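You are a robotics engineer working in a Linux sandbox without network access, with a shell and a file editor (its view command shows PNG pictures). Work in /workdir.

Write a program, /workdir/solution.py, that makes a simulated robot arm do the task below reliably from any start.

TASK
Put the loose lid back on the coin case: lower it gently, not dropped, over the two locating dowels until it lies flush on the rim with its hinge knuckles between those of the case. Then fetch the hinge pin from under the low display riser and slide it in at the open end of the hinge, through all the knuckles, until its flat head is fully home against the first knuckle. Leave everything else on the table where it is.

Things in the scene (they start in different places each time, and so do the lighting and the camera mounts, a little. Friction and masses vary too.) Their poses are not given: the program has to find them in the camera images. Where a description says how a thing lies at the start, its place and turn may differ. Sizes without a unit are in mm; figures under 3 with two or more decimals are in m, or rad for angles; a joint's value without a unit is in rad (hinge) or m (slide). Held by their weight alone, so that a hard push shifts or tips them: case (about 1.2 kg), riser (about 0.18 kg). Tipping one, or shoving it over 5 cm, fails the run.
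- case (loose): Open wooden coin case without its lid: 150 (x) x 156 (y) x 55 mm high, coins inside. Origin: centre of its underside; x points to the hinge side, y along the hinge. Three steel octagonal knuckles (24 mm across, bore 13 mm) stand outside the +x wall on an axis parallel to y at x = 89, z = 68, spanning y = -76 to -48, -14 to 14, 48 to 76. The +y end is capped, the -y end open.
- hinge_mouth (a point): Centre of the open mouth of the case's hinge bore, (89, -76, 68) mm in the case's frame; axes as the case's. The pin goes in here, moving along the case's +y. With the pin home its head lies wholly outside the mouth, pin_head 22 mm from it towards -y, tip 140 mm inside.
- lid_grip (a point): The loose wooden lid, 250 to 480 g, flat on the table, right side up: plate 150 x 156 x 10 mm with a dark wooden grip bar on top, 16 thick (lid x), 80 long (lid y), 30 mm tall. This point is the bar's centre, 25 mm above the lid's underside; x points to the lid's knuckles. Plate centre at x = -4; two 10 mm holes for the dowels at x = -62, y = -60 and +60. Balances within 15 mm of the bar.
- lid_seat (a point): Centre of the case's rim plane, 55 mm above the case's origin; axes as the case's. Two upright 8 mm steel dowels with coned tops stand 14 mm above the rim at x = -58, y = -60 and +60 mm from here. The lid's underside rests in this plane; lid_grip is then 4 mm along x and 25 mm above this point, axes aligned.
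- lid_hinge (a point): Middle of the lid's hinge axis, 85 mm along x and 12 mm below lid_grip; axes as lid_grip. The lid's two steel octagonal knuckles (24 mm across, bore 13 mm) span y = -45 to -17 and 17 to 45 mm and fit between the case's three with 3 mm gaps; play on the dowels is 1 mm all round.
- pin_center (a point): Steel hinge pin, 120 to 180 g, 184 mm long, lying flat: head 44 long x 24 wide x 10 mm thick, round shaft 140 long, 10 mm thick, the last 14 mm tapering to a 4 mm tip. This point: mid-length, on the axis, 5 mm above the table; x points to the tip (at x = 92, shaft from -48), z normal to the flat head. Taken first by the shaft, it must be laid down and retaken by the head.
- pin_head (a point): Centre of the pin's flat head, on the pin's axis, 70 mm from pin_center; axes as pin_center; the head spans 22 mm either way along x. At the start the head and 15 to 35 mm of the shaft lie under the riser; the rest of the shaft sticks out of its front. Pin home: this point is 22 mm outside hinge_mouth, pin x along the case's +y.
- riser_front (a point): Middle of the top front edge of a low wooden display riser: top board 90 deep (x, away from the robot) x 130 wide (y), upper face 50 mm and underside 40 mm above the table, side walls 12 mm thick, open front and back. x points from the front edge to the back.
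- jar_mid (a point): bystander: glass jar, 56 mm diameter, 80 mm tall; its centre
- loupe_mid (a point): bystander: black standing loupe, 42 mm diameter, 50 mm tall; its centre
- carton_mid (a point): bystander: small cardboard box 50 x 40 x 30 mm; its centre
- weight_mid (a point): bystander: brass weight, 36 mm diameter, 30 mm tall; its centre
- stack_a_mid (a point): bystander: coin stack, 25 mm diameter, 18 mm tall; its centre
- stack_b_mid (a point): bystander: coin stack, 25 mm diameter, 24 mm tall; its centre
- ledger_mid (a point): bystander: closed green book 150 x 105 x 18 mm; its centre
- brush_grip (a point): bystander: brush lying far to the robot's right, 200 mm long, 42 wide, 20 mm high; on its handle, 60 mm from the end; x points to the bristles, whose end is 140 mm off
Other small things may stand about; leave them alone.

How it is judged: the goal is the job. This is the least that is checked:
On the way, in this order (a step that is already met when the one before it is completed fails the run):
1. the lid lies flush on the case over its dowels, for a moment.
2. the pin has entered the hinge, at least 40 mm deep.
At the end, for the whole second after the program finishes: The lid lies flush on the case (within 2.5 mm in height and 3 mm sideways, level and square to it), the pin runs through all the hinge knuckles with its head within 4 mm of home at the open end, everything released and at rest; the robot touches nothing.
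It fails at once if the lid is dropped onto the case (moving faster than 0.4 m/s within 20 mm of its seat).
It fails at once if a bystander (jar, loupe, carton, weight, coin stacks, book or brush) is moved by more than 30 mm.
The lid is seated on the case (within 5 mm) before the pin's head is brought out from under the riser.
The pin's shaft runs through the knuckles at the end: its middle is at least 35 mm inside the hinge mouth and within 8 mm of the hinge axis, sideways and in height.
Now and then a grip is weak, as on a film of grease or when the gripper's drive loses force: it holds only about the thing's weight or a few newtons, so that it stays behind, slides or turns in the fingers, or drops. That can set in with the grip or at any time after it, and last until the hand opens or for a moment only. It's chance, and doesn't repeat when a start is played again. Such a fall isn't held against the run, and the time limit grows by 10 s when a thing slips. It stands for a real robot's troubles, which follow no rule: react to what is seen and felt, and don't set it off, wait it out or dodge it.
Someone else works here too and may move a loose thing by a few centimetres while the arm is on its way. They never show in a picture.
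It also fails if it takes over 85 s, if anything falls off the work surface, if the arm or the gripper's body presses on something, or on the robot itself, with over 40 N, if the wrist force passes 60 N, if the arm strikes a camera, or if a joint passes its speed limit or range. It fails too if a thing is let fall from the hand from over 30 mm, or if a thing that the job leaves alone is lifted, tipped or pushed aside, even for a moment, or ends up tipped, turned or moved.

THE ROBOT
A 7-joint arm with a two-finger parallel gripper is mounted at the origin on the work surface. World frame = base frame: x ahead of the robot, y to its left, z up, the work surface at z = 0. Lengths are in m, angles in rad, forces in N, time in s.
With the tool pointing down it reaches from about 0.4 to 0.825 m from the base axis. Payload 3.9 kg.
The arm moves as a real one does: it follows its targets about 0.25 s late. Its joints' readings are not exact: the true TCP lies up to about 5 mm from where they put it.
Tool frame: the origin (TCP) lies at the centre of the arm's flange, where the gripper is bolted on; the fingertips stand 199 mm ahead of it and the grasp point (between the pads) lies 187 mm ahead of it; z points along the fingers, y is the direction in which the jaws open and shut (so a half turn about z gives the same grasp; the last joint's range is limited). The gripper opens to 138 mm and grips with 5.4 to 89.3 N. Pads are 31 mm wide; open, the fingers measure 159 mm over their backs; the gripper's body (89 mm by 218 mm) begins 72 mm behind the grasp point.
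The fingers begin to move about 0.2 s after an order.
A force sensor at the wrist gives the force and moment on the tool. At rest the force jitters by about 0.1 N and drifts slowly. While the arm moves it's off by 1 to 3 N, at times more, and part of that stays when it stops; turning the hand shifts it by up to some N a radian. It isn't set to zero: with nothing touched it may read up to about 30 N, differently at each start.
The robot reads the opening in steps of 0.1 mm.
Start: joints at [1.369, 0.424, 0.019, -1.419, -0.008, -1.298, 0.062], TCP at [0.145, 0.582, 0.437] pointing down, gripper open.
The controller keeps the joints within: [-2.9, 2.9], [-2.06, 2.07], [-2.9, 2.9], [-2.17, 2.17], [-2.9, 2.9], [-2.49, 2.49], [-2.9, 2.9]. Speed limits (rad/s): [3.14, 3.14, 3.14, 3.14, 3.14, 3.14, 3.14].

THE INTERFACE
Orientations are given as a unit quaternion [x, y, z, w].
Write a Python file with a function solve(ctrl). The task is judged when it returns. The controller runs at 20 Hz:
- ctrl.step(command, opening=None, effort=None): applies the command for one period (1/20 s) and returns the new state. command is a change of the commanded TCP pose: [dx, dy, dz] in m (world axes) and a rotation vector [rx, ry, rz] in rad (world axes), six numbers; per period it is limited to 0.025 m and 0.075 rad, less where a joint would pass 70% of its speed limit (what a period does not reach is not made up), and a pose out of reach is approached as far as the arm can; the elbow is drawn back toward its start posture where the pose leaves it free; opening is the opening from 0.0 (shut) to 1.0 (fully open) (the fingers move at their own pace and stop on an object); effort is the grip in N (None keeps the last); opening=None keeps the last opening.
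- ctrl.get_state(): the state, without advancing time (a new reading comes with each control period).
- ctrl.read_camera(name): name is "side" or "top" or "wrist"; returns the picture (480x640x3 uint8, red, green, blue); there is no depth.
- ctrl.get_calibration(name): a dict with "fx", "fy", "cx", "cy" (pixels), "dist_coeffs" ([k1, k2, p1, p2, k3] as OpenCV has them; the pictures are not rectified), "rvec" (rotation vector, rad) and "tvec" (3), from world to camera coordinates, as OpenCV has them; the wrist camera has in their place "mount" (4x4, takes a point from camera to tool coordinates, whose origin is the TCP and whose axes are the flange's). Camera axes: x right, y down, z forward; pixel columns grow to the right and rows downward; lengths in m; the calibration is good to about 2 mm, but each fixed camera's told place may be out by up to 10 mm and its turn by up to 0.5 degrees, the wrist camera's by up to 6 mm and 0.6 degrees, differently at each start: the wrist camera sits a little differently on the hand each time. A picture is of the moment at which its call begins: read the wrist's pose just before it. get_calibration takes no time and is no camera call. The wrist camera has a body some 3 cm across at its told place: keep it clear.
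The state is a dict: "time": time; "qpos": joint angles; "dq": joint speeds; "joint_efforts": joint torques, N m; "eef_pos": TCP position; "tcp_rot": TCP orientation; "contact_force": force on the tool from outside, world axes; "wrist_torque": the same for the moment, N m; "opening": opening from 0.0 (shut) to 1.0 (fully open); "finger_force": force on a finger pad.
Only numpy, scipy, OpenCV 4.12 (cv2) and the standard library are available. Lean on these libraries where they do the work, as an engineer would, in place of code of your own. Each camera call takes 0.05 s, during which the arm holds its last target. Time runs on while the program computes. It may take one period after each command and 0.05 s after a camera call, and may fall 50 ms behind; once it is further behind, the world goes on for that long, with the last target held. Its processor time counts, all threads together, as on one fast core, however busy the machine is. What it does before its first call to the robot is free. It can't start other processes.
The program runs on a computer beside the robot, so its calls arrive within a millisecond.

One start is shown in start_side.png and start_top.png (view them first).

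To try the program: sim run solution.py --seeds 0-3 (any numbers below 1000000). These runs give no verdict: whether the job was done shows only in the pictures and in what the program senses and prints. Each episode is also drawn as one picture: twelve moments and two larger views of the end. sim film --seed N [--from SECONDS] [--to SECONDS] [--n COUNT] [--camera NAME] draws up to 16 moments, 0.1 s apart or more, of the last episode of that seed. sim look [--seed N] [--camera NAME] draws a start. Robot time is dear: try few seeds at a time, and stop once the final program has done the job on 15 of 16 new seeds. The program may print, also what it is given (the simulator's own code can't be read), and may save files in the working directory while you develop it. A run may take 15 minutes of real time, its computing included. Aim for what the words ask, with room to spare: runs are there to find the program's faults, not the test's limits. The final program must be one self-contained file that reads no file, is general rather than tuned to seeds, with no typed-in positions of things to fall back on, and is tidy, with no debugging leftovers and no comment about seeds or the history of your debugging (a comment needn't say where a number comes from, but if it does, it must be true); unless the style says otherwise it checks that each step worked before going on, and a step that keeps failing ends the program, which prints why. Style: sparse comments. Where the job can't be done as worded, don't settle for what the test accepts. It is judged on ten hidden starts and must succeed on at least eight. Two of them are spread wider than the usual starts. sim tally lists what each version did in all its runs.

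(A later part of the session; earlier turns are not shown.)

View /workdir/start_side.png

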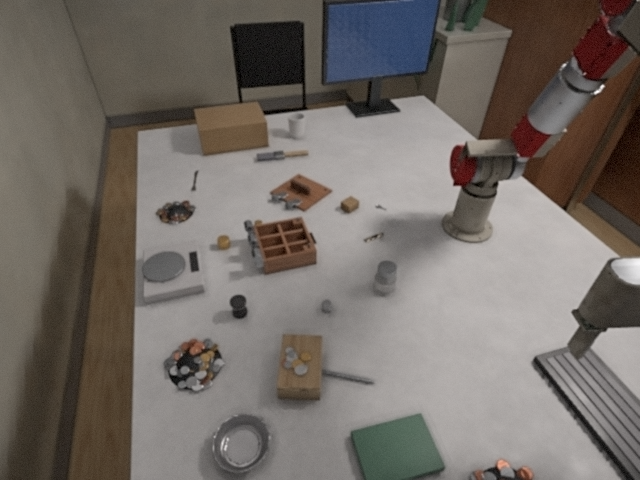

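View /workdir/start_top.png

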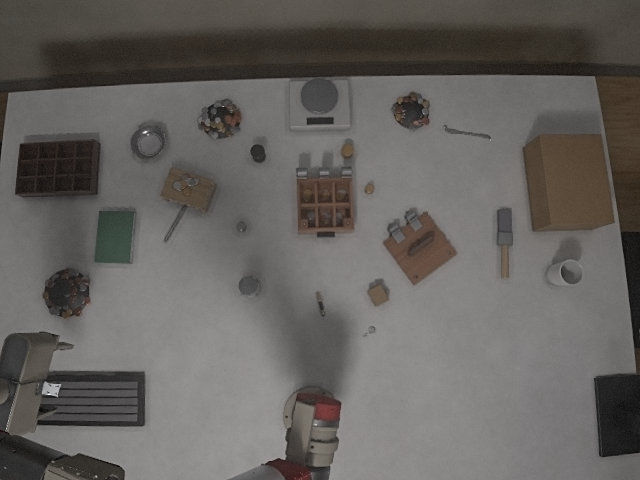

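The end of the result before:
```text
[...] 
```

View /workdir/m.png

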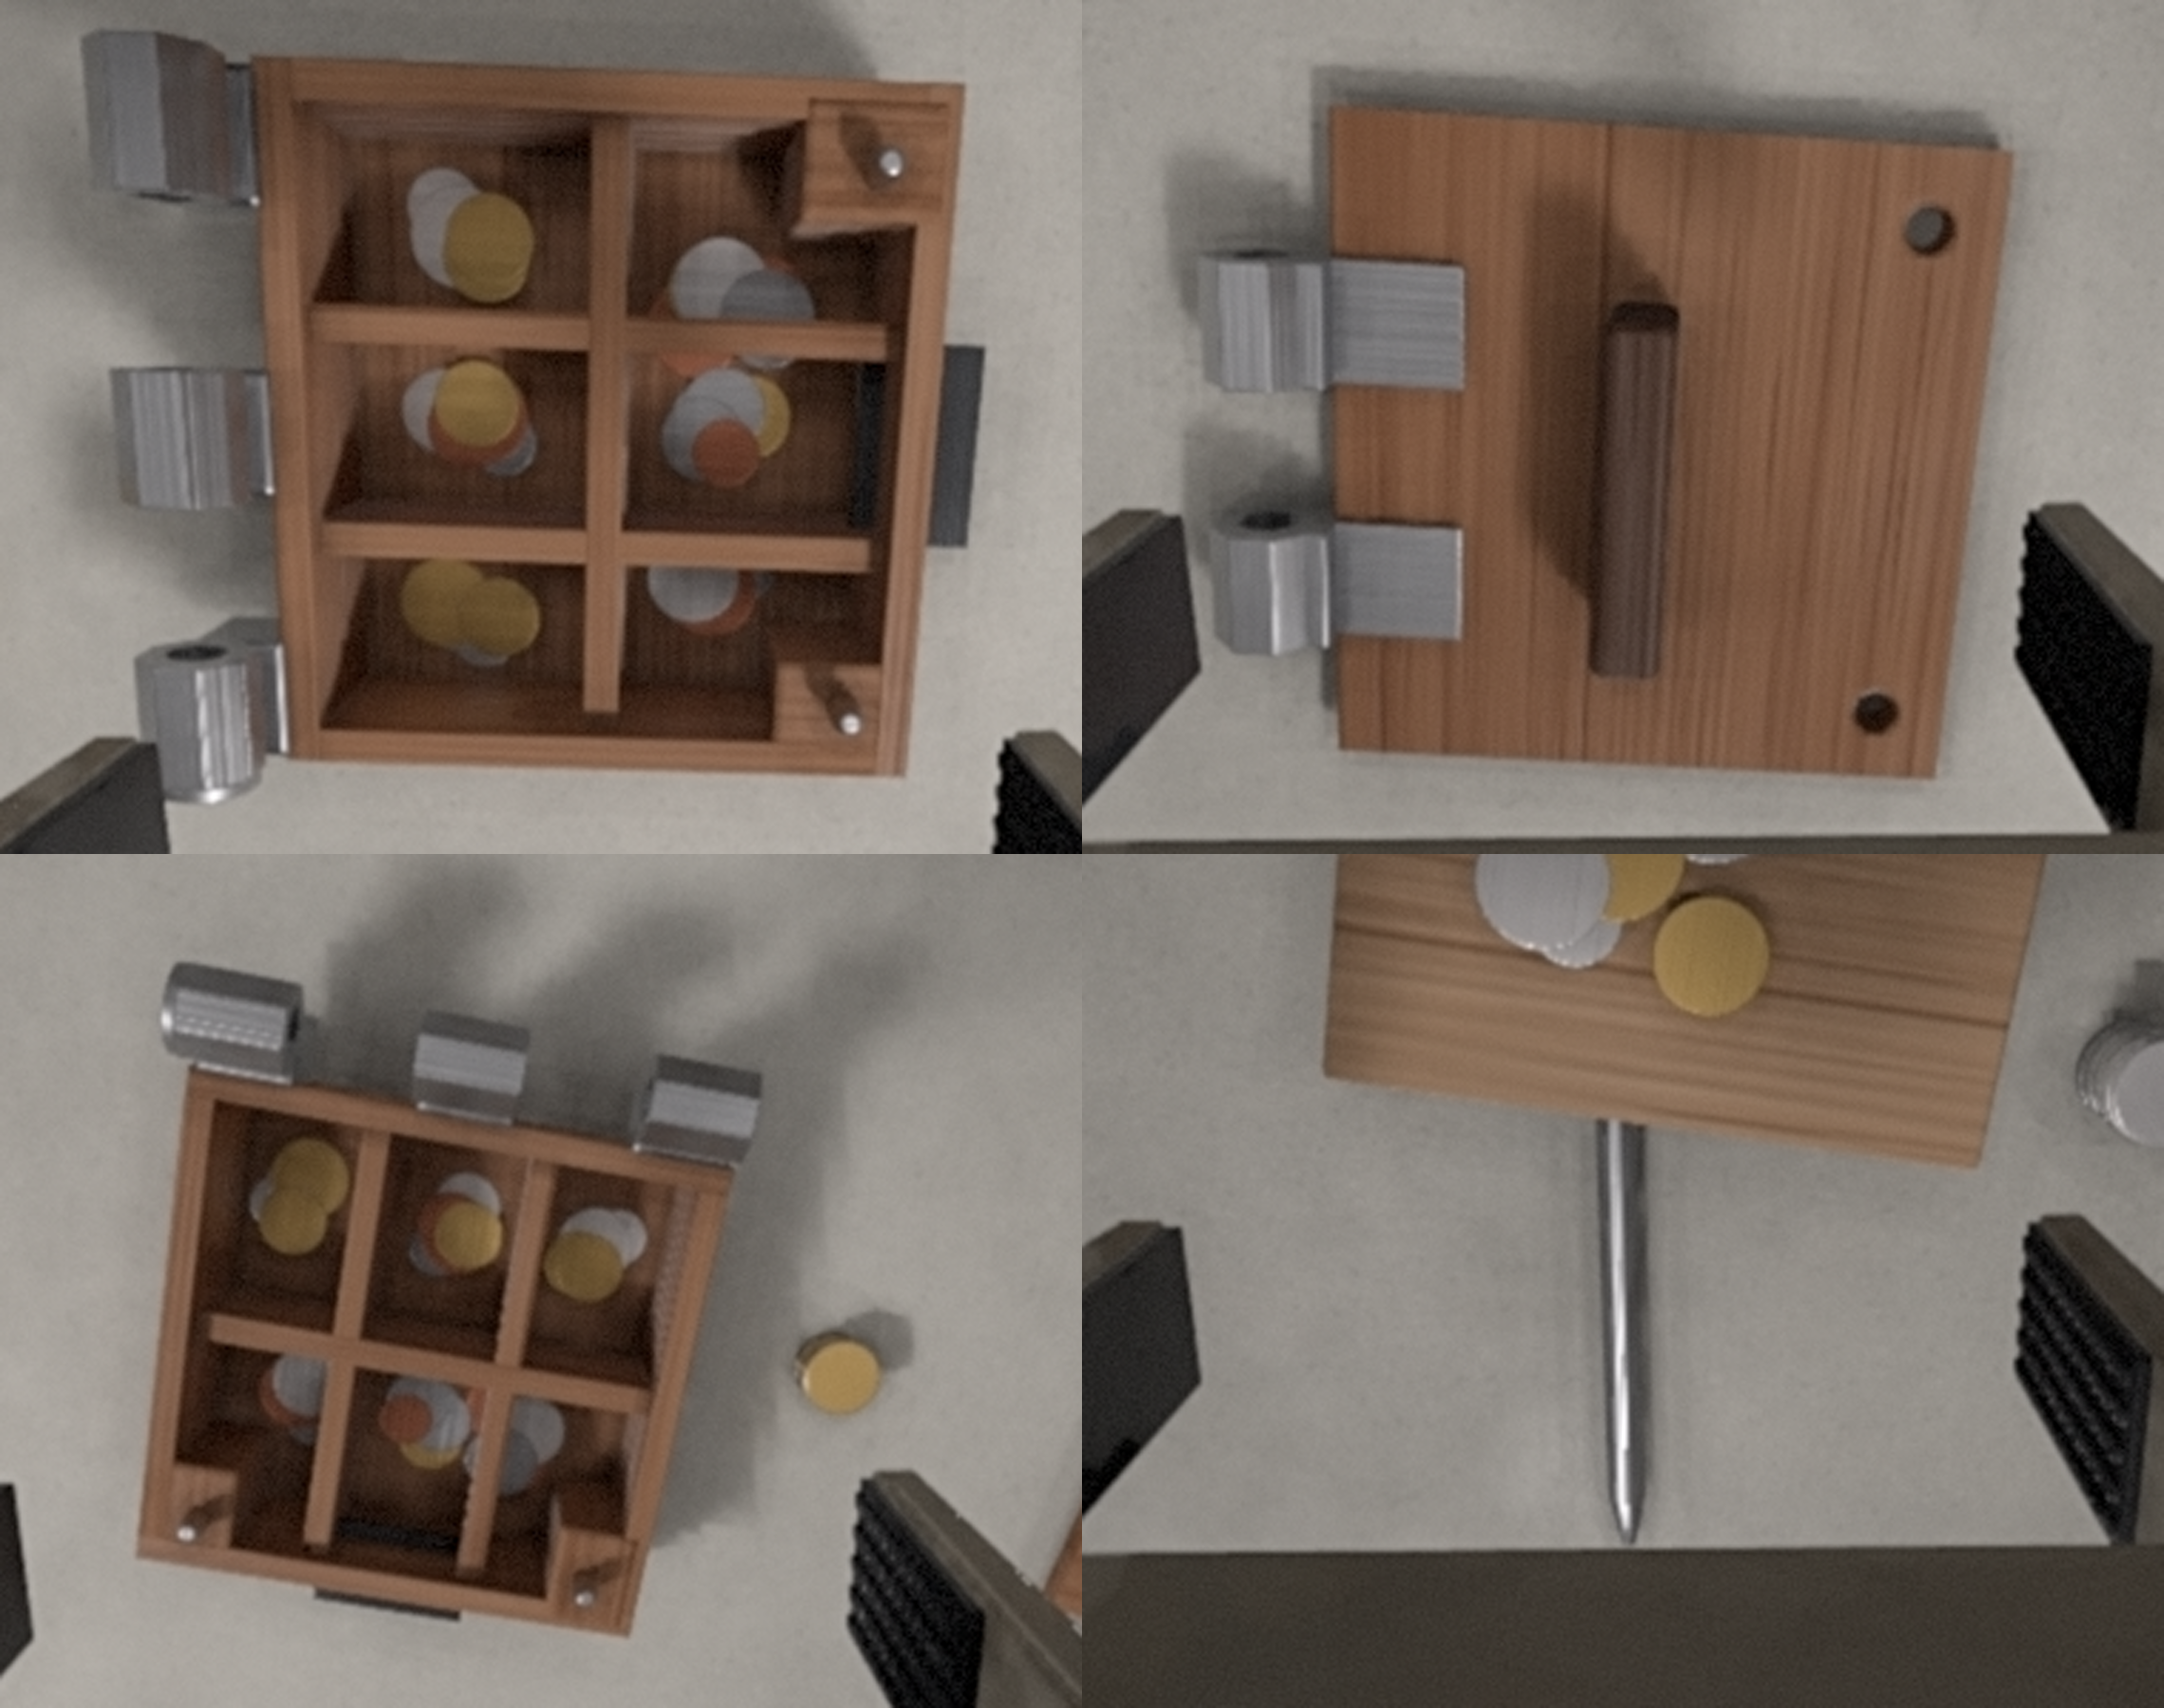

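```bash
cd /workdir; cat > kin.py <<'E'
import pickle,numpy as np
from scipy.spatial.transform import Rotation as Rot
from scipy.optimize import least_squares
np.set_printoptions(linewidth=200,suppress=True,precision=5)
d=pickle.load(open('d/p1.pkl','rb'))
L=d['log'][::4]
Q=np.array([l[0]['qpos'] for l in L]);P=np.array([l[0]['eef_pos'] for l in L]);R=Rot.from_quat([l[0]['tcp_rot'] for l in L])
import itertools
best=[]
for sg in itertools.product([1,-1],repeat=7):
    r=Rot.identity(len(Q))
    for j in range(7): r=r*Rot.from_euler('zyzyzyz'[j],sg[j]*Q[:,j])
    e=r.inv()*R; best.append(((e*e.mean().inv()).magnitude().max(),sg,e.mean().as_rotvec()))
best.sort(key=lambda b:b[0]);print(best[:3])
sg=best[0][1]
r=Rot.identity(len(Q));A=[np.tile(np.eye(3),(len(Q),1,1))]
for j in range(7):
    r=r*Rot.from_euler('zyzyzyz'[j],sg[j]*Q[:,j]);A.append(r.as_matrix())
A=np.concatenate(A,2).reshape(-1,24)
x=np.linalg.lstsq(A,P.ravel(),rcond=1e-7)[0];print(x.reshape(8,3),np.abs(A@x-P.ravel()).max())
im=d['shots'][7][2].astype(float)
import cv2
w=im[...,0]-im[...,2]
print(im[250,175:200].astype(int).T); print(im[250,405:425].astype(int).T)
cv2.imwrite('m.png',np.hstack([np.clip((d['shots'][i][2].astype(float)@[1,0,-1])*3+30,0,255) for i in (7,5,1)]))
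E
python3 kin.py
```

View /workdir/m.png

```text
[(np.float64(9.840146993650132e-16), (1, 1, 1, -1, 1, -1, 1), array([-0.     , -0.     ,  3.14159])), (np.float64(0.0369250972553676), (1, -1, 1, 1, 1, 1, 1), array([-0.02324, -0.01545,  3.14147])), (np.float64(0.26728726803084524), (1, 1, 1, -1, -1, -1, 1), array([-0.06339, -0.03149, -3.119  ]))]
[[-0.      -0.       0.11695]
 [-0.       0.0328   0.11695]
 [ 0.       0.0328   0.25095]
 [ 0.      -0.02852  0.25095]
 [-0.      -0.02852  0.20306]
 [ 0.      -0.02069  0.20306]
 [-0.      -0.02068  0.07207]
 [ 0.      -0.       0.07207]] 7.771561172376096e-16
[[137 142 139 141 139 138 132 121 101  88  84  88  92  93 103 115 117 120 122 118 114 118 118 116 114]
 [134 139 135 137 136 135 128 118  97  84  78  79  78  73  77  84  83  85  86  82  78  81  82  79  78]
 [128 133 129 132 130 129 123 113  93  79  73  72  69  61  62  66  63  63  64  60  56  59  60  58  57]]
[[123 122 126 134 130 129 126 132 130 130 140 147 145 147 149 150 150 153 157 160]
 [ 88  88  91  99  95  94  92 101 102 107 122 135 136 141 143 145 145 148 152 155]
 [ 68  67  71  79  74  73  72  81  84  91 110 125 128 134 137 139 139 141 146 148]]
[ WARN:0@0.020] global loadsave.cpp:1063 imwrite_ Unsupported depth image for selected encoder is fallbacked to CV_8U.
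```

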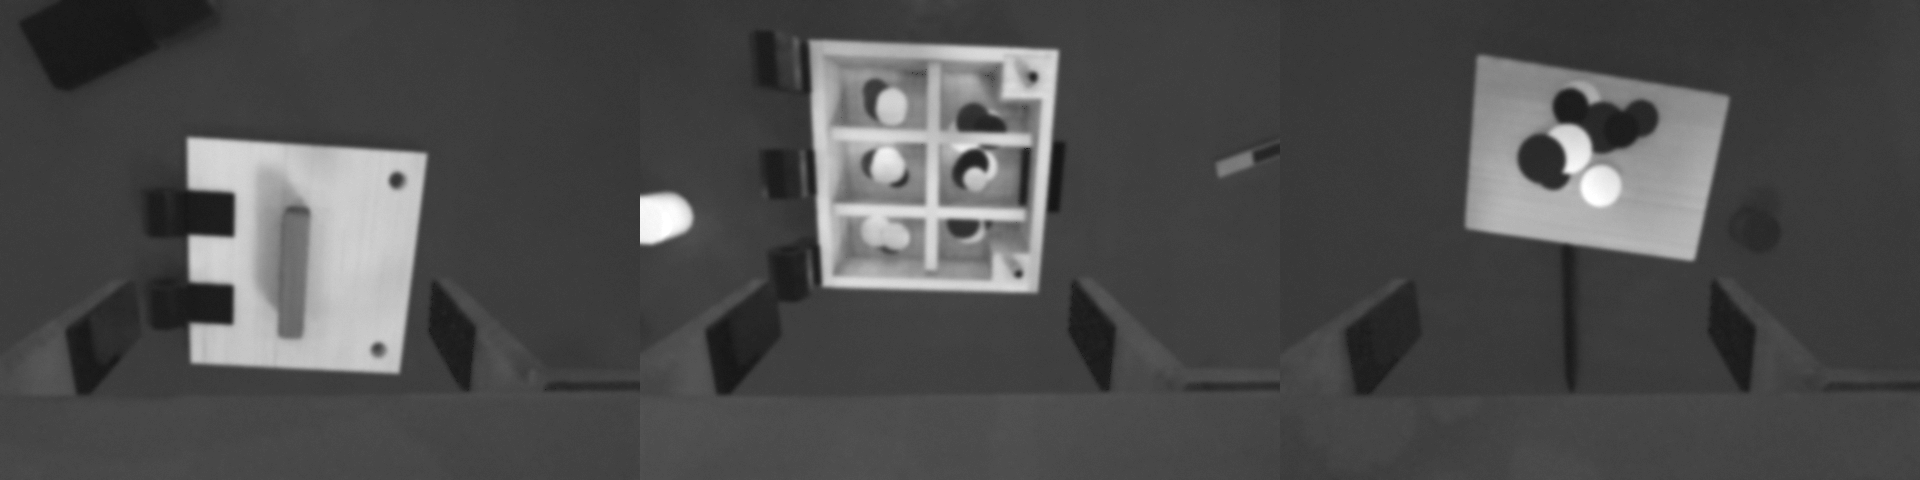

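```bash
cd /workdir; cat > vis.py <<'E'
import numpy as np, cv2
from scipy.spatial.transform import Rotation as Rot
from scipy.optimize import least_squares
def pose(p=(0,0,0),r=(0,0,0)):
    T=np.eye(4);T[:3,:3]=cv2.Rodrigues(np.array(r,float))[0];T[:3,3]=p;return T
def inv(T): return np.linalg.inv(T)
def ap(T,P): return P@T[:3,:3].T+T[:3,3]
def tool(s):
    T=np.eye(4);T[:3,:3]=Rot.from_quat(s['tcp_rot']).as_matrix();T[:3,3]=s['eef_pos'];return T
def proj(c,X):
    x=X[:,:2]/X[:,2:];r2=(x*x).sum(1,keepdims=True)
    return x*(1+c['dist_coeffs'][0]*r2)*[c['fx'],c['fy']]+[c['cx'],c['cy']]
def rect(x0,x1,y0,y1,z,skip=lambda P:np.zeros(len(P),bool)):
    P=[];N=[]
    for a,b,n in [((x0,y0),(x1,y0),(0,-1)),((x1,y0),(x1,y1),(1,0)),((x1,y1),(x0,y1),(0,1)),((x0,y1),(x0,y0),(-1,0))]:
        a=np.array(a);b=np.array(b);l=np.linalg.norm(b-a);t=np.linspace(4/l,1-4/l,int(l/3))[:,None]
        P.append(np.c_[a+(b-a)*t,np.full(len(t),z)]);N.append(np.tile([*n,0],(len(t),1)))
    P=np.vstack(P);N=np.vstack(N);k=~skip(P);return P[k]*1e-3,N[k].astype(float)
CASE=rect(-75,75,-78,78,55,lambda P:((P[:,0]>74)&((abs(P[:,1])<20)|(abs(P[:,1])>42)))|((P[:,0]<-74)&(abs(P[:,1])<28)))
LID=rect(-75,75,-78,78,10,lambda P:(P[:,0]>74)&(abs(abs(P[:,1])-31)<20))
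def measure(W,c,T,M,L):
    P,N=M;X=ap(T,P);u=proj(c,X);D=np.cross(N,[0,0,1.])
    t=proj(c,ap(T,P+D*1e-3))-u;t/=np.linalg.norm(t,axis=1)[:,None];n=np.c_[-t[:,1],t[:,0]]
    n*=np.sign(((proj(c,ap(T,P+N*1e-3))-u)*n).sum(1))[:,None]
    s=np.arange(-L-1,L+1.1,.5);g=(u[:,None]+n[:,None]*s[None,:,None]).astype(np.float32)
    pr=cv2.remap(W,g[...,0],g[...,1],cv2.INTER_CUBIC);gr=pr[:,:-2]-pr[:,2:];s=s[1:-1]
    k=gr[:,1:-1].argmax(1)+1;i=np.arange(len(k));a,b,cc=gr[i,k-1],gr[i,k],gr[i,k+1]
    off=s[k]+.5*np.clip((a-cc)/(2*(a-2*b+cc)-1e-9),-1,1)
    cam=inv(T)[:3,3]
    ok=(b>4)&(u[:,1]<385)&(u[:,1]>5)&(u[:,0]>5)&(u[:,0]<635)&(((cam-P)*N).sum(1)<.003)
    return P[ok],(u+n*off[:,None])[ok],n[ok]
def res(c,T,m): return ((proj(c,ap(T,m[0]))-m[1])*m[2]).sum(1)
def fit(W,c,T,M):
    for L in (25,10,4,3):
        m=measure(W,c,T,M,L);f=lambda x:T@pose(x[:3],x[3:])
        r=least_squares(lambda x:np.r_[res(c,f(x),m),x[3:5]*(300 if L>4 else 1),x[2]*(300 if L>4 else 1)],np.zeros(6),loss='cauchy',f_scale=L/8,x_scale=[1e-3]*3+[1e-2]*3);T=f(r.x)
    return T,m
def wood(im): return cv2.GaussianBlur(im.astype(np.float32)@np.float32([1,0,-1]),(0,0),.8)
def fk(q):
    T=np.eye(4)
    for qi,ax,o in zip(q,[(0,0,1),(0,1,0),(0,0,1),(0,-1,0),(0,0,1),(0,-1,0),(0,0,1)],[(0,.0656,.2339),(0,0,.5019),(0,-.05704,0),(0,0,.40612),(0,-.04137,0),(0,0,.14414),(0,0,0)]):
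        T=T@pose(r=np.array(ax)*qi)@pose(o)
    return T@pose(r=(0,0,np.pi))
E
cat > ba.py <<'E'
from vis import *
import pickle
np.set_printoptions(linewidth=200,suppress=True,precision=2)
d=pickle.load(open('d/p1.pkl','rb'));c=d['cal']['wrist'];Mt=c['mount']
obs=[];O={0:pose((.553,-.064,0),(0,0,-.15)),1:pose((.5,-.378,0),(0,0,-.25))};ims=[]
for i,o in [(2,0),(3,0),(4,0),(5,0),(6,1),(7,1),(8,1),(9,1),(10,1)]:
    tag,s,im=d['shots'][i];C=tool(s)@Mt
    T,m=fit(wood(im),c,inv(C)@O[o],[CASE,LID][o]);Wd=C@T
    r=res(c,T,m)
    print(tag,len(r),r.std().round(2),np.median(abs(r)).round(2),Wd[:3,3]*1e3,Rot.from_matrix(Wd[:3,:3]).as_euler('xyz')*1e3, abs(fk(s['qpos'])-tool(s)).max())
    k=abs(r)<1;obs.append((s,o,tuple(a[k] for a in m)))
def f(x,mode,show=False):
    M=Mt@pose(x[:3]*1e-3,x[3:6]*1e-3);out=[x[:3]/3,x[3:6]/5,x[6:13]/(4 if mode else .001)]
    for s,o,m in obs:
        y=x[13+4*o:17+4*o]*1e-3;Tw=pose([y[0],y[1],y[2]*(mode<2)])@O[o]@pose(r=(0,0,y[3]))
        r=res(c,inv(fk(s['qpos']+x[6:13]*1e-3)@M)@Tw,m);out.append(r)
        if show:
            C=fk(s['qpos']+x[6:13]*1e-3)@M
            z=least_squares(lambda z:res(c,inv(C)@Tw@pose(z[:3]*1e-3,(0,0,z[3]*1e-3)),m),np.zeros(4)).x
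            print(' ',np.sqrt((r**2).mean()).round(2),z)
    return np.concatenate(out)
for mode in (0,1,2):
    r=least_squares(f,np.zeros(21),args=(mode,));print(mode,r.x[:6],r.x[6:13],r.x[13:]);f(r.x,mode,True)
E
python3 ba.py
```

```text
case0 146 0.14 0.07 [551.95 -63.32   2.23] [  -2.21    6.1  -184.08] 1.3877787807814457e-16
case1 132 0.19 0.12 [548.11 -58.62   2.49] [   7.96    3.31 -184.56] 3.3306690738754696e-16
case2 146 0.14 0.08 [553.39 -53.81   2.24] [   6.52   -6.25 -184.07] 3.3306690738754696e-16
case3 146 0.16 0.11 [553.   -54.22   1.94] [   4.39   -9.55 -184.14] 4.440892098500626e-16
lid0 176 0.14 0.07 [ 498.51 -371.62    1.45] [  10.24   -6.68 -312.92] 2.220446049250313e-16
lid1 176 0.17 0.09 [ 497.61 -371.96    1.78] [   8.04   -9.36 -313.15] 3.3306690738754696e-16
o.4 146 0.29 0.2 [ 496.81 -371.71    1.97] [   8.92   -7.84 -313.45] 3.3306690738754696e-16
o.17 101 0.31 0.21 [ 496.82 -371.5     1.39] [  10.12   -9.76 -313.04] 3.3306690738754696e-16
o0 106 0.29 0.2 [ 496.9  -371.49    1.53] [  11.73   -8.66 -313.12] 3.3306690738754696e-16
0 [-2.93 -2.56 -0.48  5.77  7.32  4.24] [-0.  0. -0. -0. -0. -0.  0.] [ -0.29   5.37   1.44 -36.47  -2.47   1.78   1.02 -65.12]
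  0.15 [-0.05 -0.03 -0.1   0.27]
  0.22 [0.23 0.01 0.15 0.05]
  0.14 [-0.02 -0.01  0.08 -0.08]
  0.16 [-0.01 -0.    0.02 -0.13]
  0.17 [ 0.08  0.06 -0.12 -0.08]
  0.18 [-0.   -0.02  0.1   0.11]
  0.3 [-0.03 -0.09  0.1  -0.41]
  0.32 [-0.1   0.14 -0.45  0.25]
  0.3 [-0.04  0.25 -0.33  0.34]
1 [-2.3  -3.1  -0.68  3.97  5.49  4.16] [ 0.    1.55 -1.52  0.1  -1.81 -0.83  1.27] [ -1.17   3.68   1.06 -38.87  -4.16   0.75   0.51 -67.41]
  0.14 [-0.03 -0.02 -0.1   0.15]
  0.19 [ 0.09  0.01  0.08 -0.28]
  0.14 [ 0.   -0.01  0.04 -0.13]
  0.17 [-0.01 -0.    0.02  0.12]
  0.17 [ 0.07  0.03 -0.11 -0.14]
  0.18 [-0.01 -0.    0.09  0.32]
  0.3 [-0.02 -0.08  0.11 -0.54]
  0.32 [-0.09  0.14 -0.45  0.16]
  0.3 [-0.03  0.26 -0.34  0.14]
2 [-2.72 -3.77  0.89  3.33  6.69  4.17] [ 0.   -1.34 -0.04 -1.95 -2.18  0.73  1.01] [  -1.02    4.36 -110.01  -36.91   -3.52    1.21   -0.    -65.35]
  0.14 [ 0.03 -0.01  0.09  0.01]
  0.21 [ 0.15  0.03  0.23 -0.3 ]
  0.16 [-0.03 -0.02  0.23 -0.06]
  0.18 [ 0.01 -0.02  0.16  0.18]
  0.18 [ 0.03  0.08 -0.32 -0.25]
  0.18 [-0.01  0.03 -0.02  0.29]
  0.3 [-0.03 -0.06 -0.07 -0.52]
  0.34 [-0.1   0.17 -0.63  0.17]
  0.31 [-0.04  0.29 -0.52  0.21]
```

```bash
cd /workdir; cat > t1.py <<'E'
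from vis import *
import pickle
from scipy.signal import lfilter
d=pickle.load(open('d/p1.pkl','rb'));c=d['cal']['wrist'];Mt=c['mount']
L=d['log'];t=np.array([l[0]['time'] for l in L]);P=np.array([l[0]['eef_pos'] for l in L]);C=np.array([l[1] for l in L])
tt=np.arange(t[0],t[-1],.05);idx=np.searchsorted(t,tt+1e-6)-1;Ci=C[idx];ok=(abs(t[idx]-tt)<1e-3)&(tt>1)&(tt<29)
for dl in range(5):
  for a in np.arange(.2,.42,.02):
    y=lfilter(np.r_[np.zeros(dl),a],[1,a-1],Ci-Ci[0],axis=0)+Ci[0];e=(P[idx]-y)[ok]
    if e.std(0).mean()<1.3e-3: print(dl,a,e.std(0)*1e3,e.mean(0)*1e3)
O={0:pose((.553,-.064,0),(0,0,-.15)),1:pose((.5,-.378,0),(0,0,-.25))};ims=[]
K=np.array([[c['fx'],0,c['cx']],[0,c['fy'],c['cy']],[0,0,1]])
for i,o,z in [(7,1,.013),(6,1,.013),(5,0,.055),(7,1,.04)]:
    tag,s,im=d['shots'][i];T,m=fit(wood(im),c,inv(tool(s)@Mt)@O[o],[CASE,LID][o])
    A=np.array([[.00025,0,-.11],[0,-.00025,.1],[0,0,z],[0,0,1]]);H=K@T[:3]@A
    r=cv2.warpPerspective(im[...,::-1],H,(880,800),flags=cv2.INTER_CUBIC|cv2.WARP_INVERSE_MAP).copy()
    for x in range(0,880,40): r[::4,x]=(0,255,0)
    for y in range(0,800,40): r[y,::4]=(0,255,0)
    r[400]=r[:,440]=(0,0,255);ims.append(r)
cv2.imwrite('m.png',np.vstack([np.hstack(ims[:2]),np.hstack(ims[2:])]))
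z=[cv2.resize(cv2.imread(f'pics/look_{s+3}.png')[120:330,250:480],None,fx=4,fy=4,interpolation=cv2.INTER_CUBIC) for s in (15,21,18,14)]
cv2.imwrite('m2.png',np.vstack([np.hstack(z[:2]),np.hstack(z[2:])]))
E
python3 t1.py
```

View /workdir/m.png

View /workdir/m2.png

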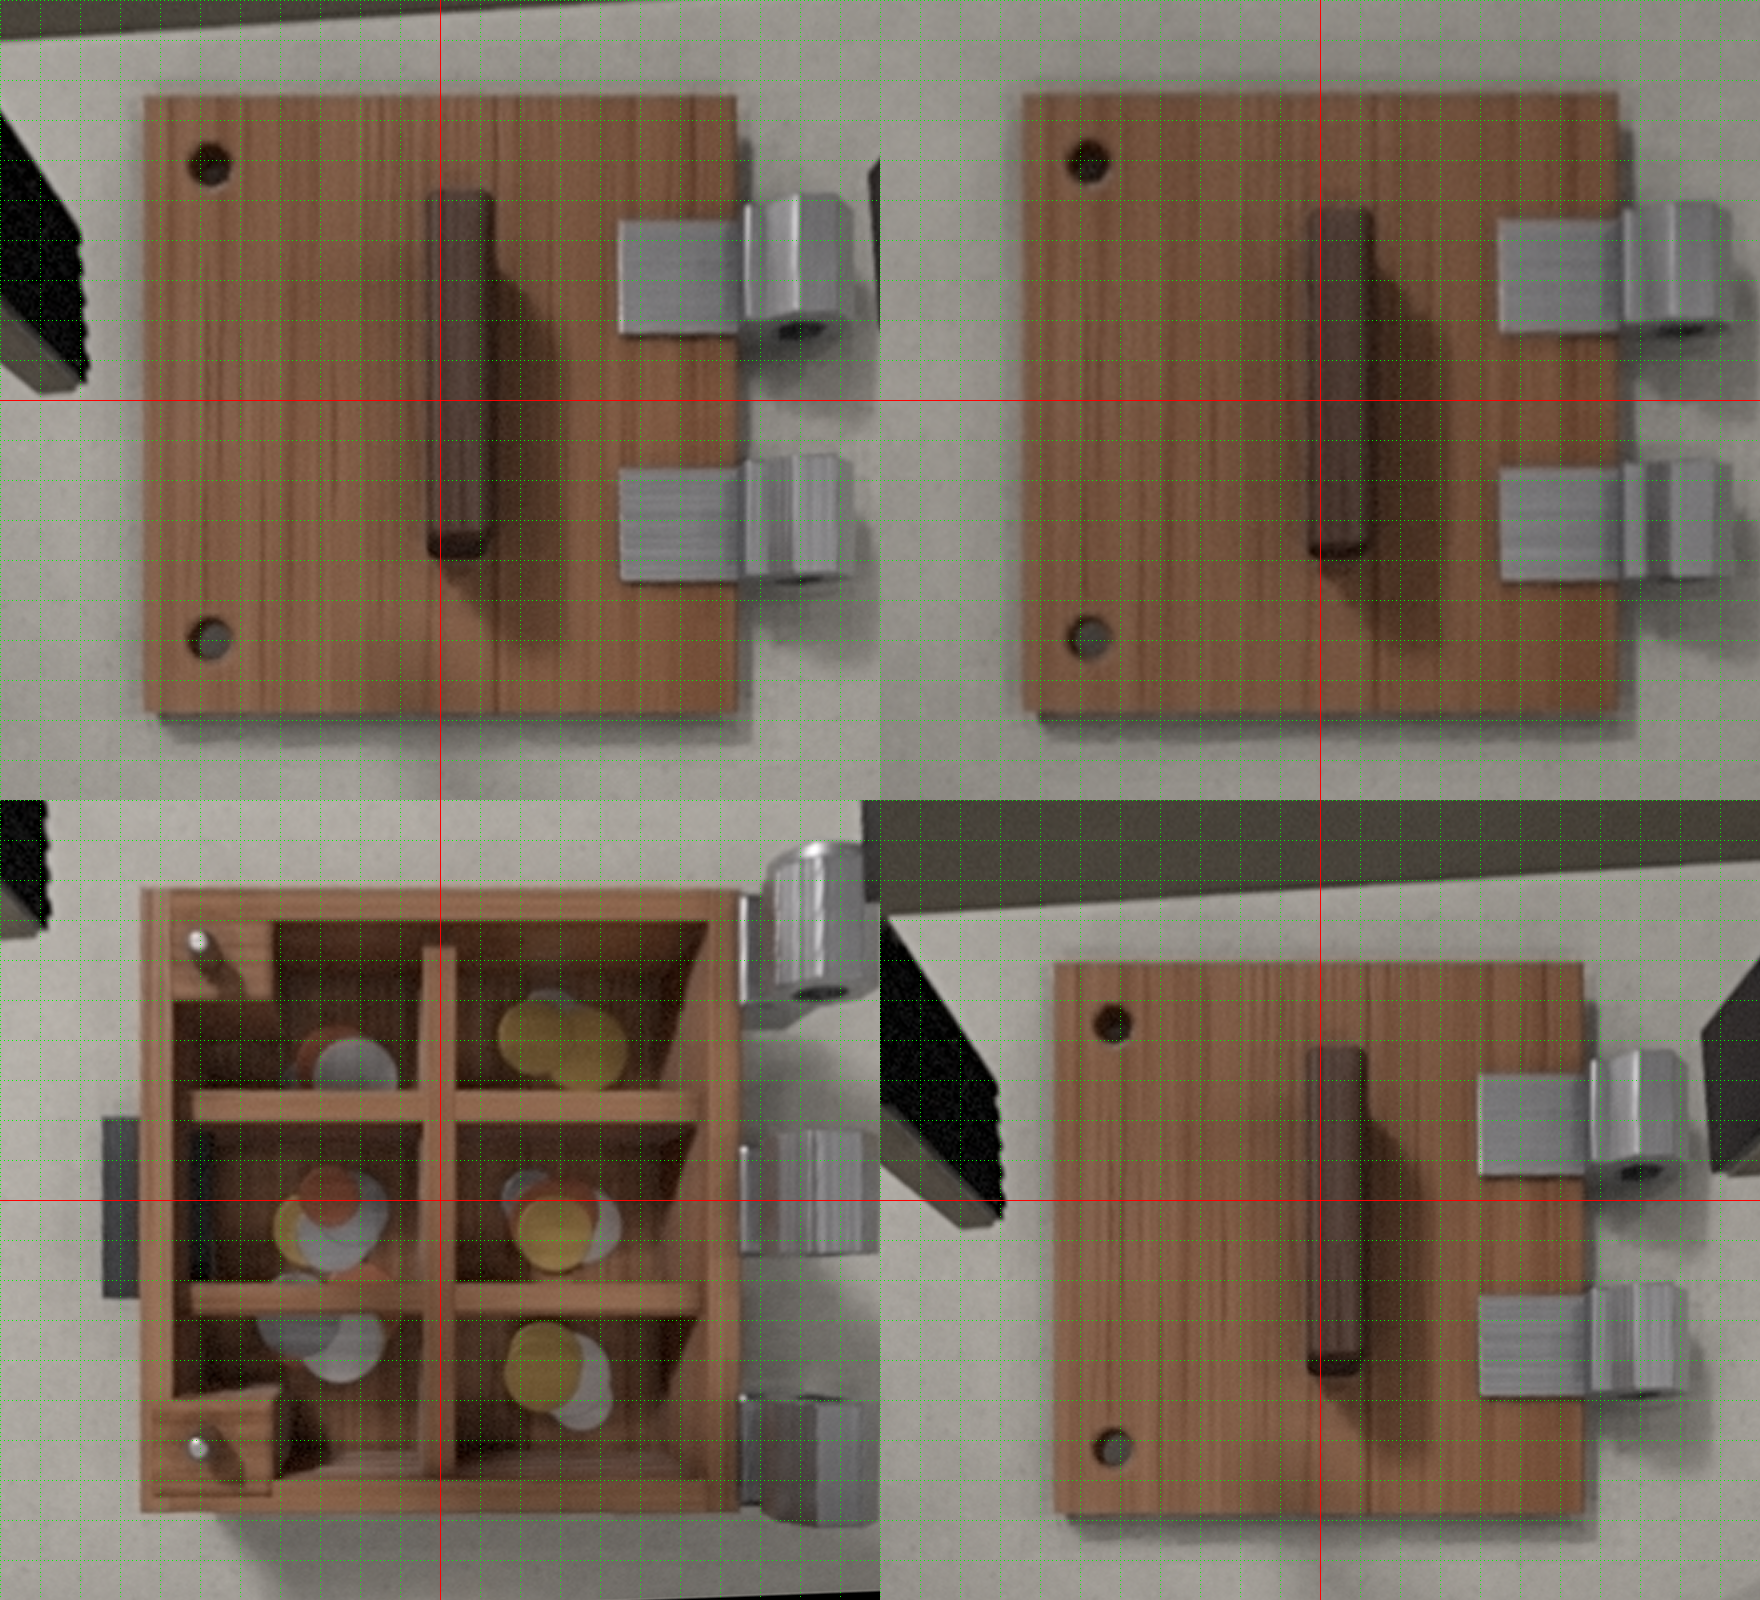

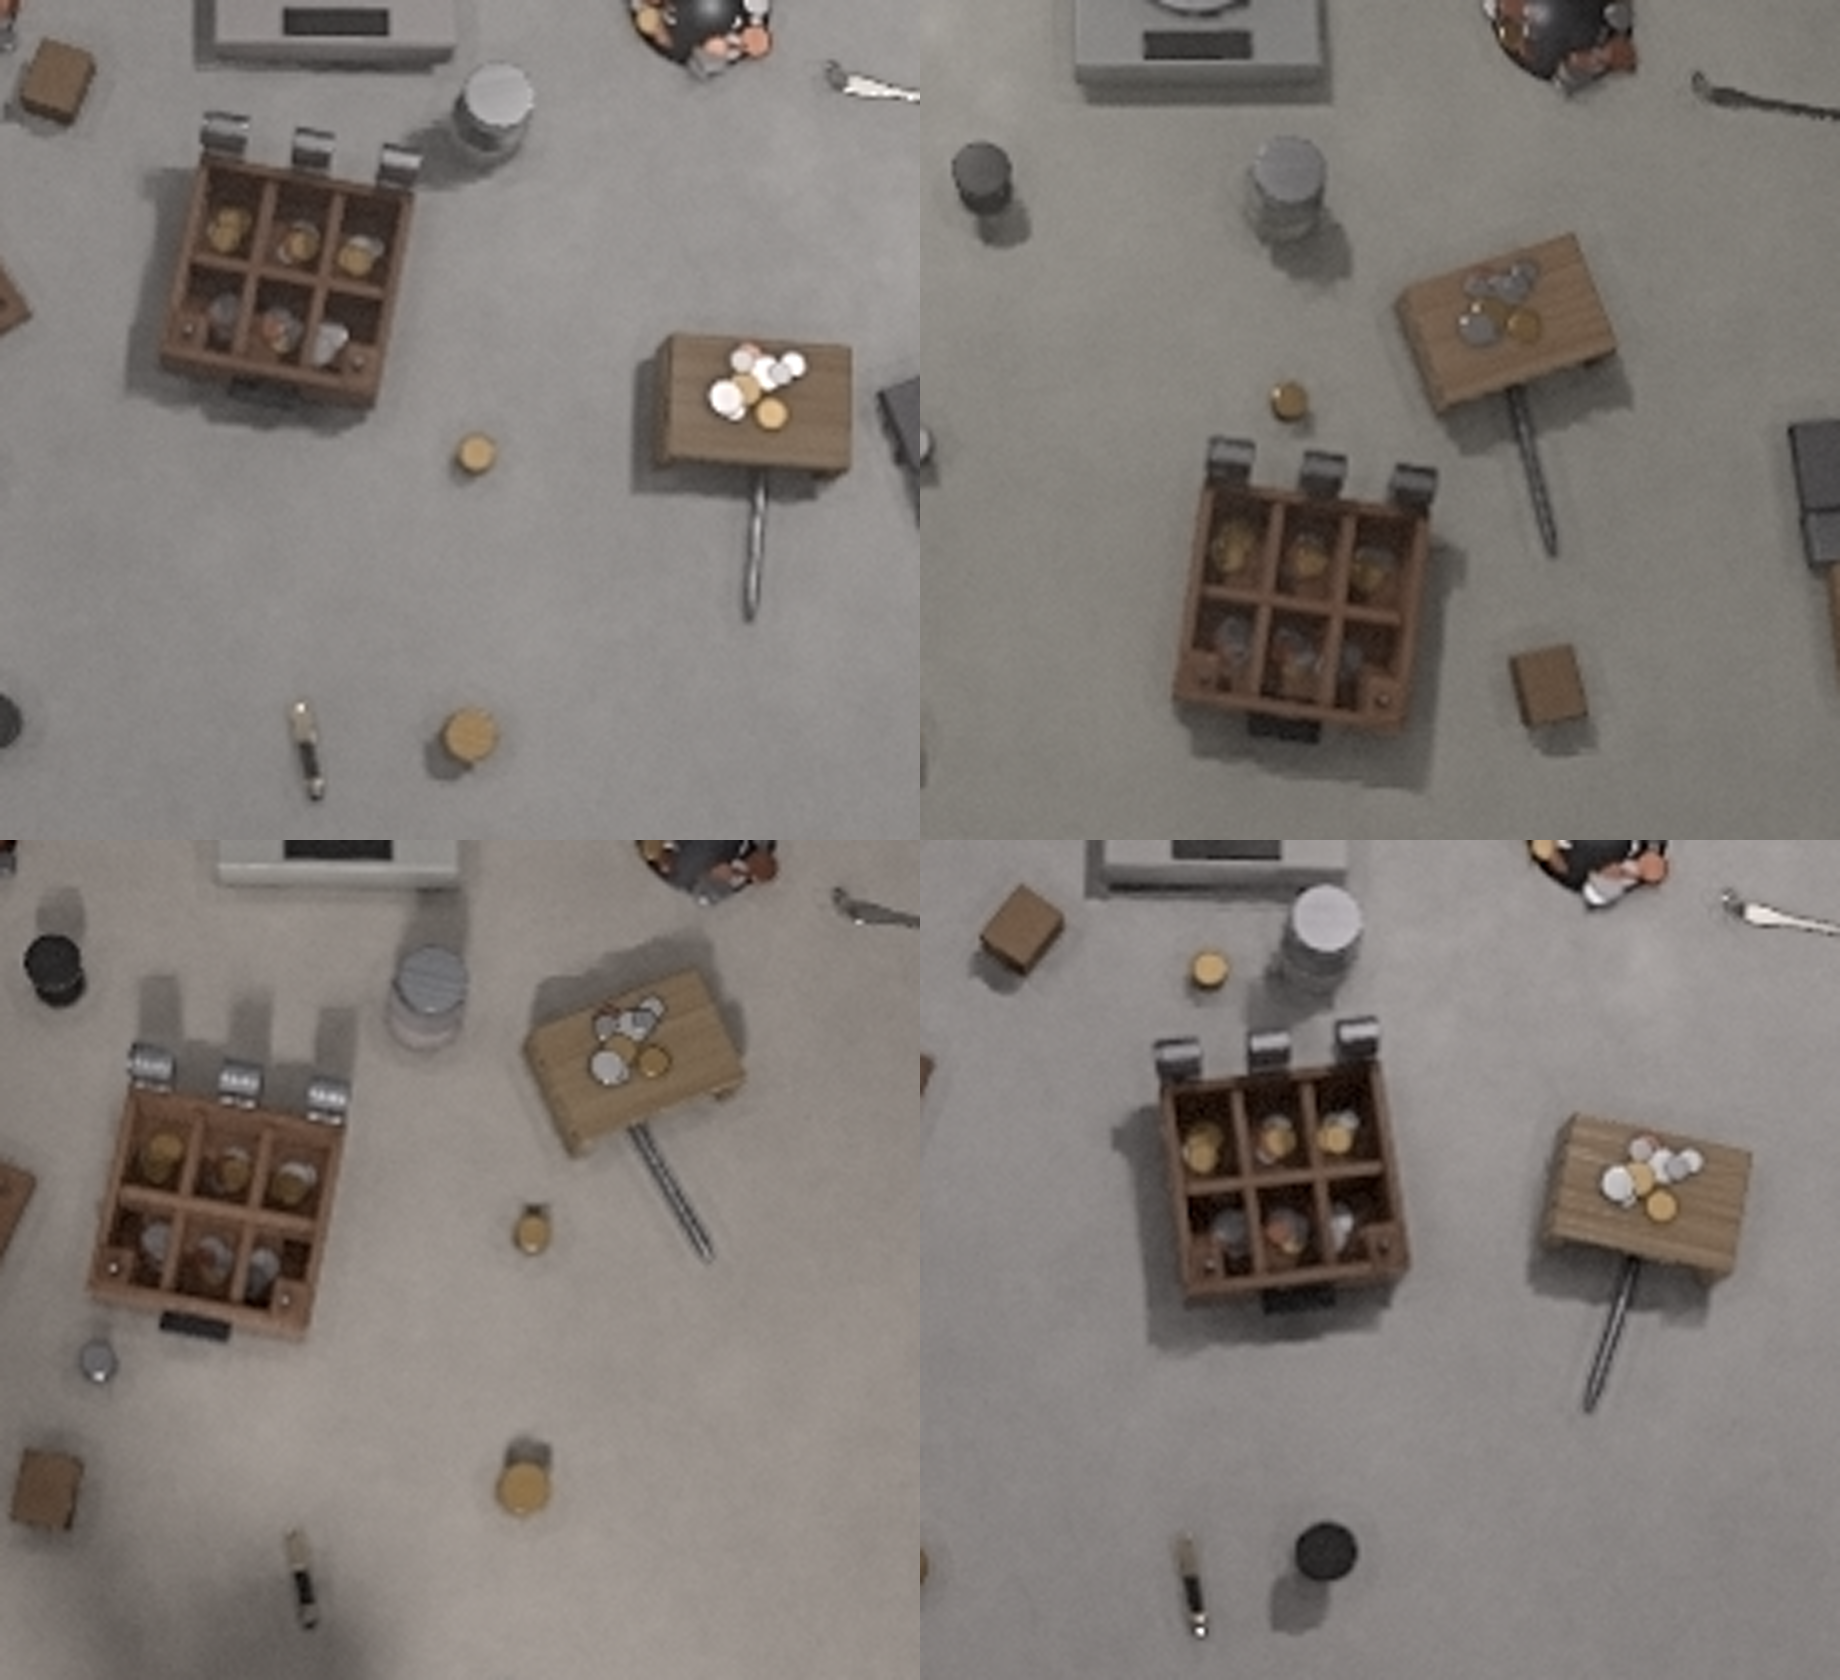

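```bash
cd /workdir; cat > t1.py <<'E'
import numpy as np,pickle
from scipy.signal import lfilter
d=pickle.load(open('d/p1.pkl','rb'))
L=d['log'];t=np.array([l[0]['time'] for l in L]);P=np.array([l[0]['eef_pos'] for l in L]);C=np.array([l[1] for l in L])
print(np.unique(np.diff(t).round(3),return_counts=True))
tt=np.arange(t[0],t[-1],.05);idx=np.searchsorted(t,tt+1e-6)-1;Ci=C[idx];ok=(abs(t[idx]-tt)<1e-3)&(tt>1)&(tt<29)
R=[]
for dl in range(5):
  for a in np.arange(.16,.6,.02):
    y=lfilter(np.r_[np.zeros(dl),a],[1,a-1],Ci-Ci[0],axis=0)+Ci[0];e=(P[idx]-y)[ok]
    R.append((e.std(0).mean(),dl,a,e.std(0)*1e3,e.mean(0)*1e3))
for r in sorted(R,key=lambda r:r[0])[:5]:print(r)
E
python3 t1.py; for s in $(seq 28 79); do sim look --seed $s --camera top >/dev/null; done; ls pics | wc -l
```

```text
(array([0.05, 0.1 ]), array([661,  14]))
(np.float64(0.0018920003696852612), 3, np.float64(0.3599999999999999), array([1.85168315, 1.73200181, 2.09231616]), array([ 2.38933036, -2.87129371,  6.51821606]))
(np.float64(0.0019429511979918445), 4, np.float64(0.5599999999999998), array([1.86164181, 1.58300988, 2.3842019 ]), array([ 2.37245749, -2.86346391,  6.51245818]))
(np.float64(0.0019486783404954206), 3, np.float64(0.3399999999999999), array([1.90396061, 2.08377336, 1.85830105]), array([ 2.4605166 , -3.01355407,  6.45858973]))
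(np.float64(0.00195302488950756), 4, np.float64(0.5799999999999998), array([1.86356981, 1.52304521, 2.47245965]), array([ 2.34627607, -2.81032279,  6.53570326]))
(np.float64(0.001958450619948383), 4, np.float64(0.5399999999999998), array([1.87283538, 1.70550957, 2.29700691]), array([ 2.40066978, -2.92060775,  6.48751362]))
83
```

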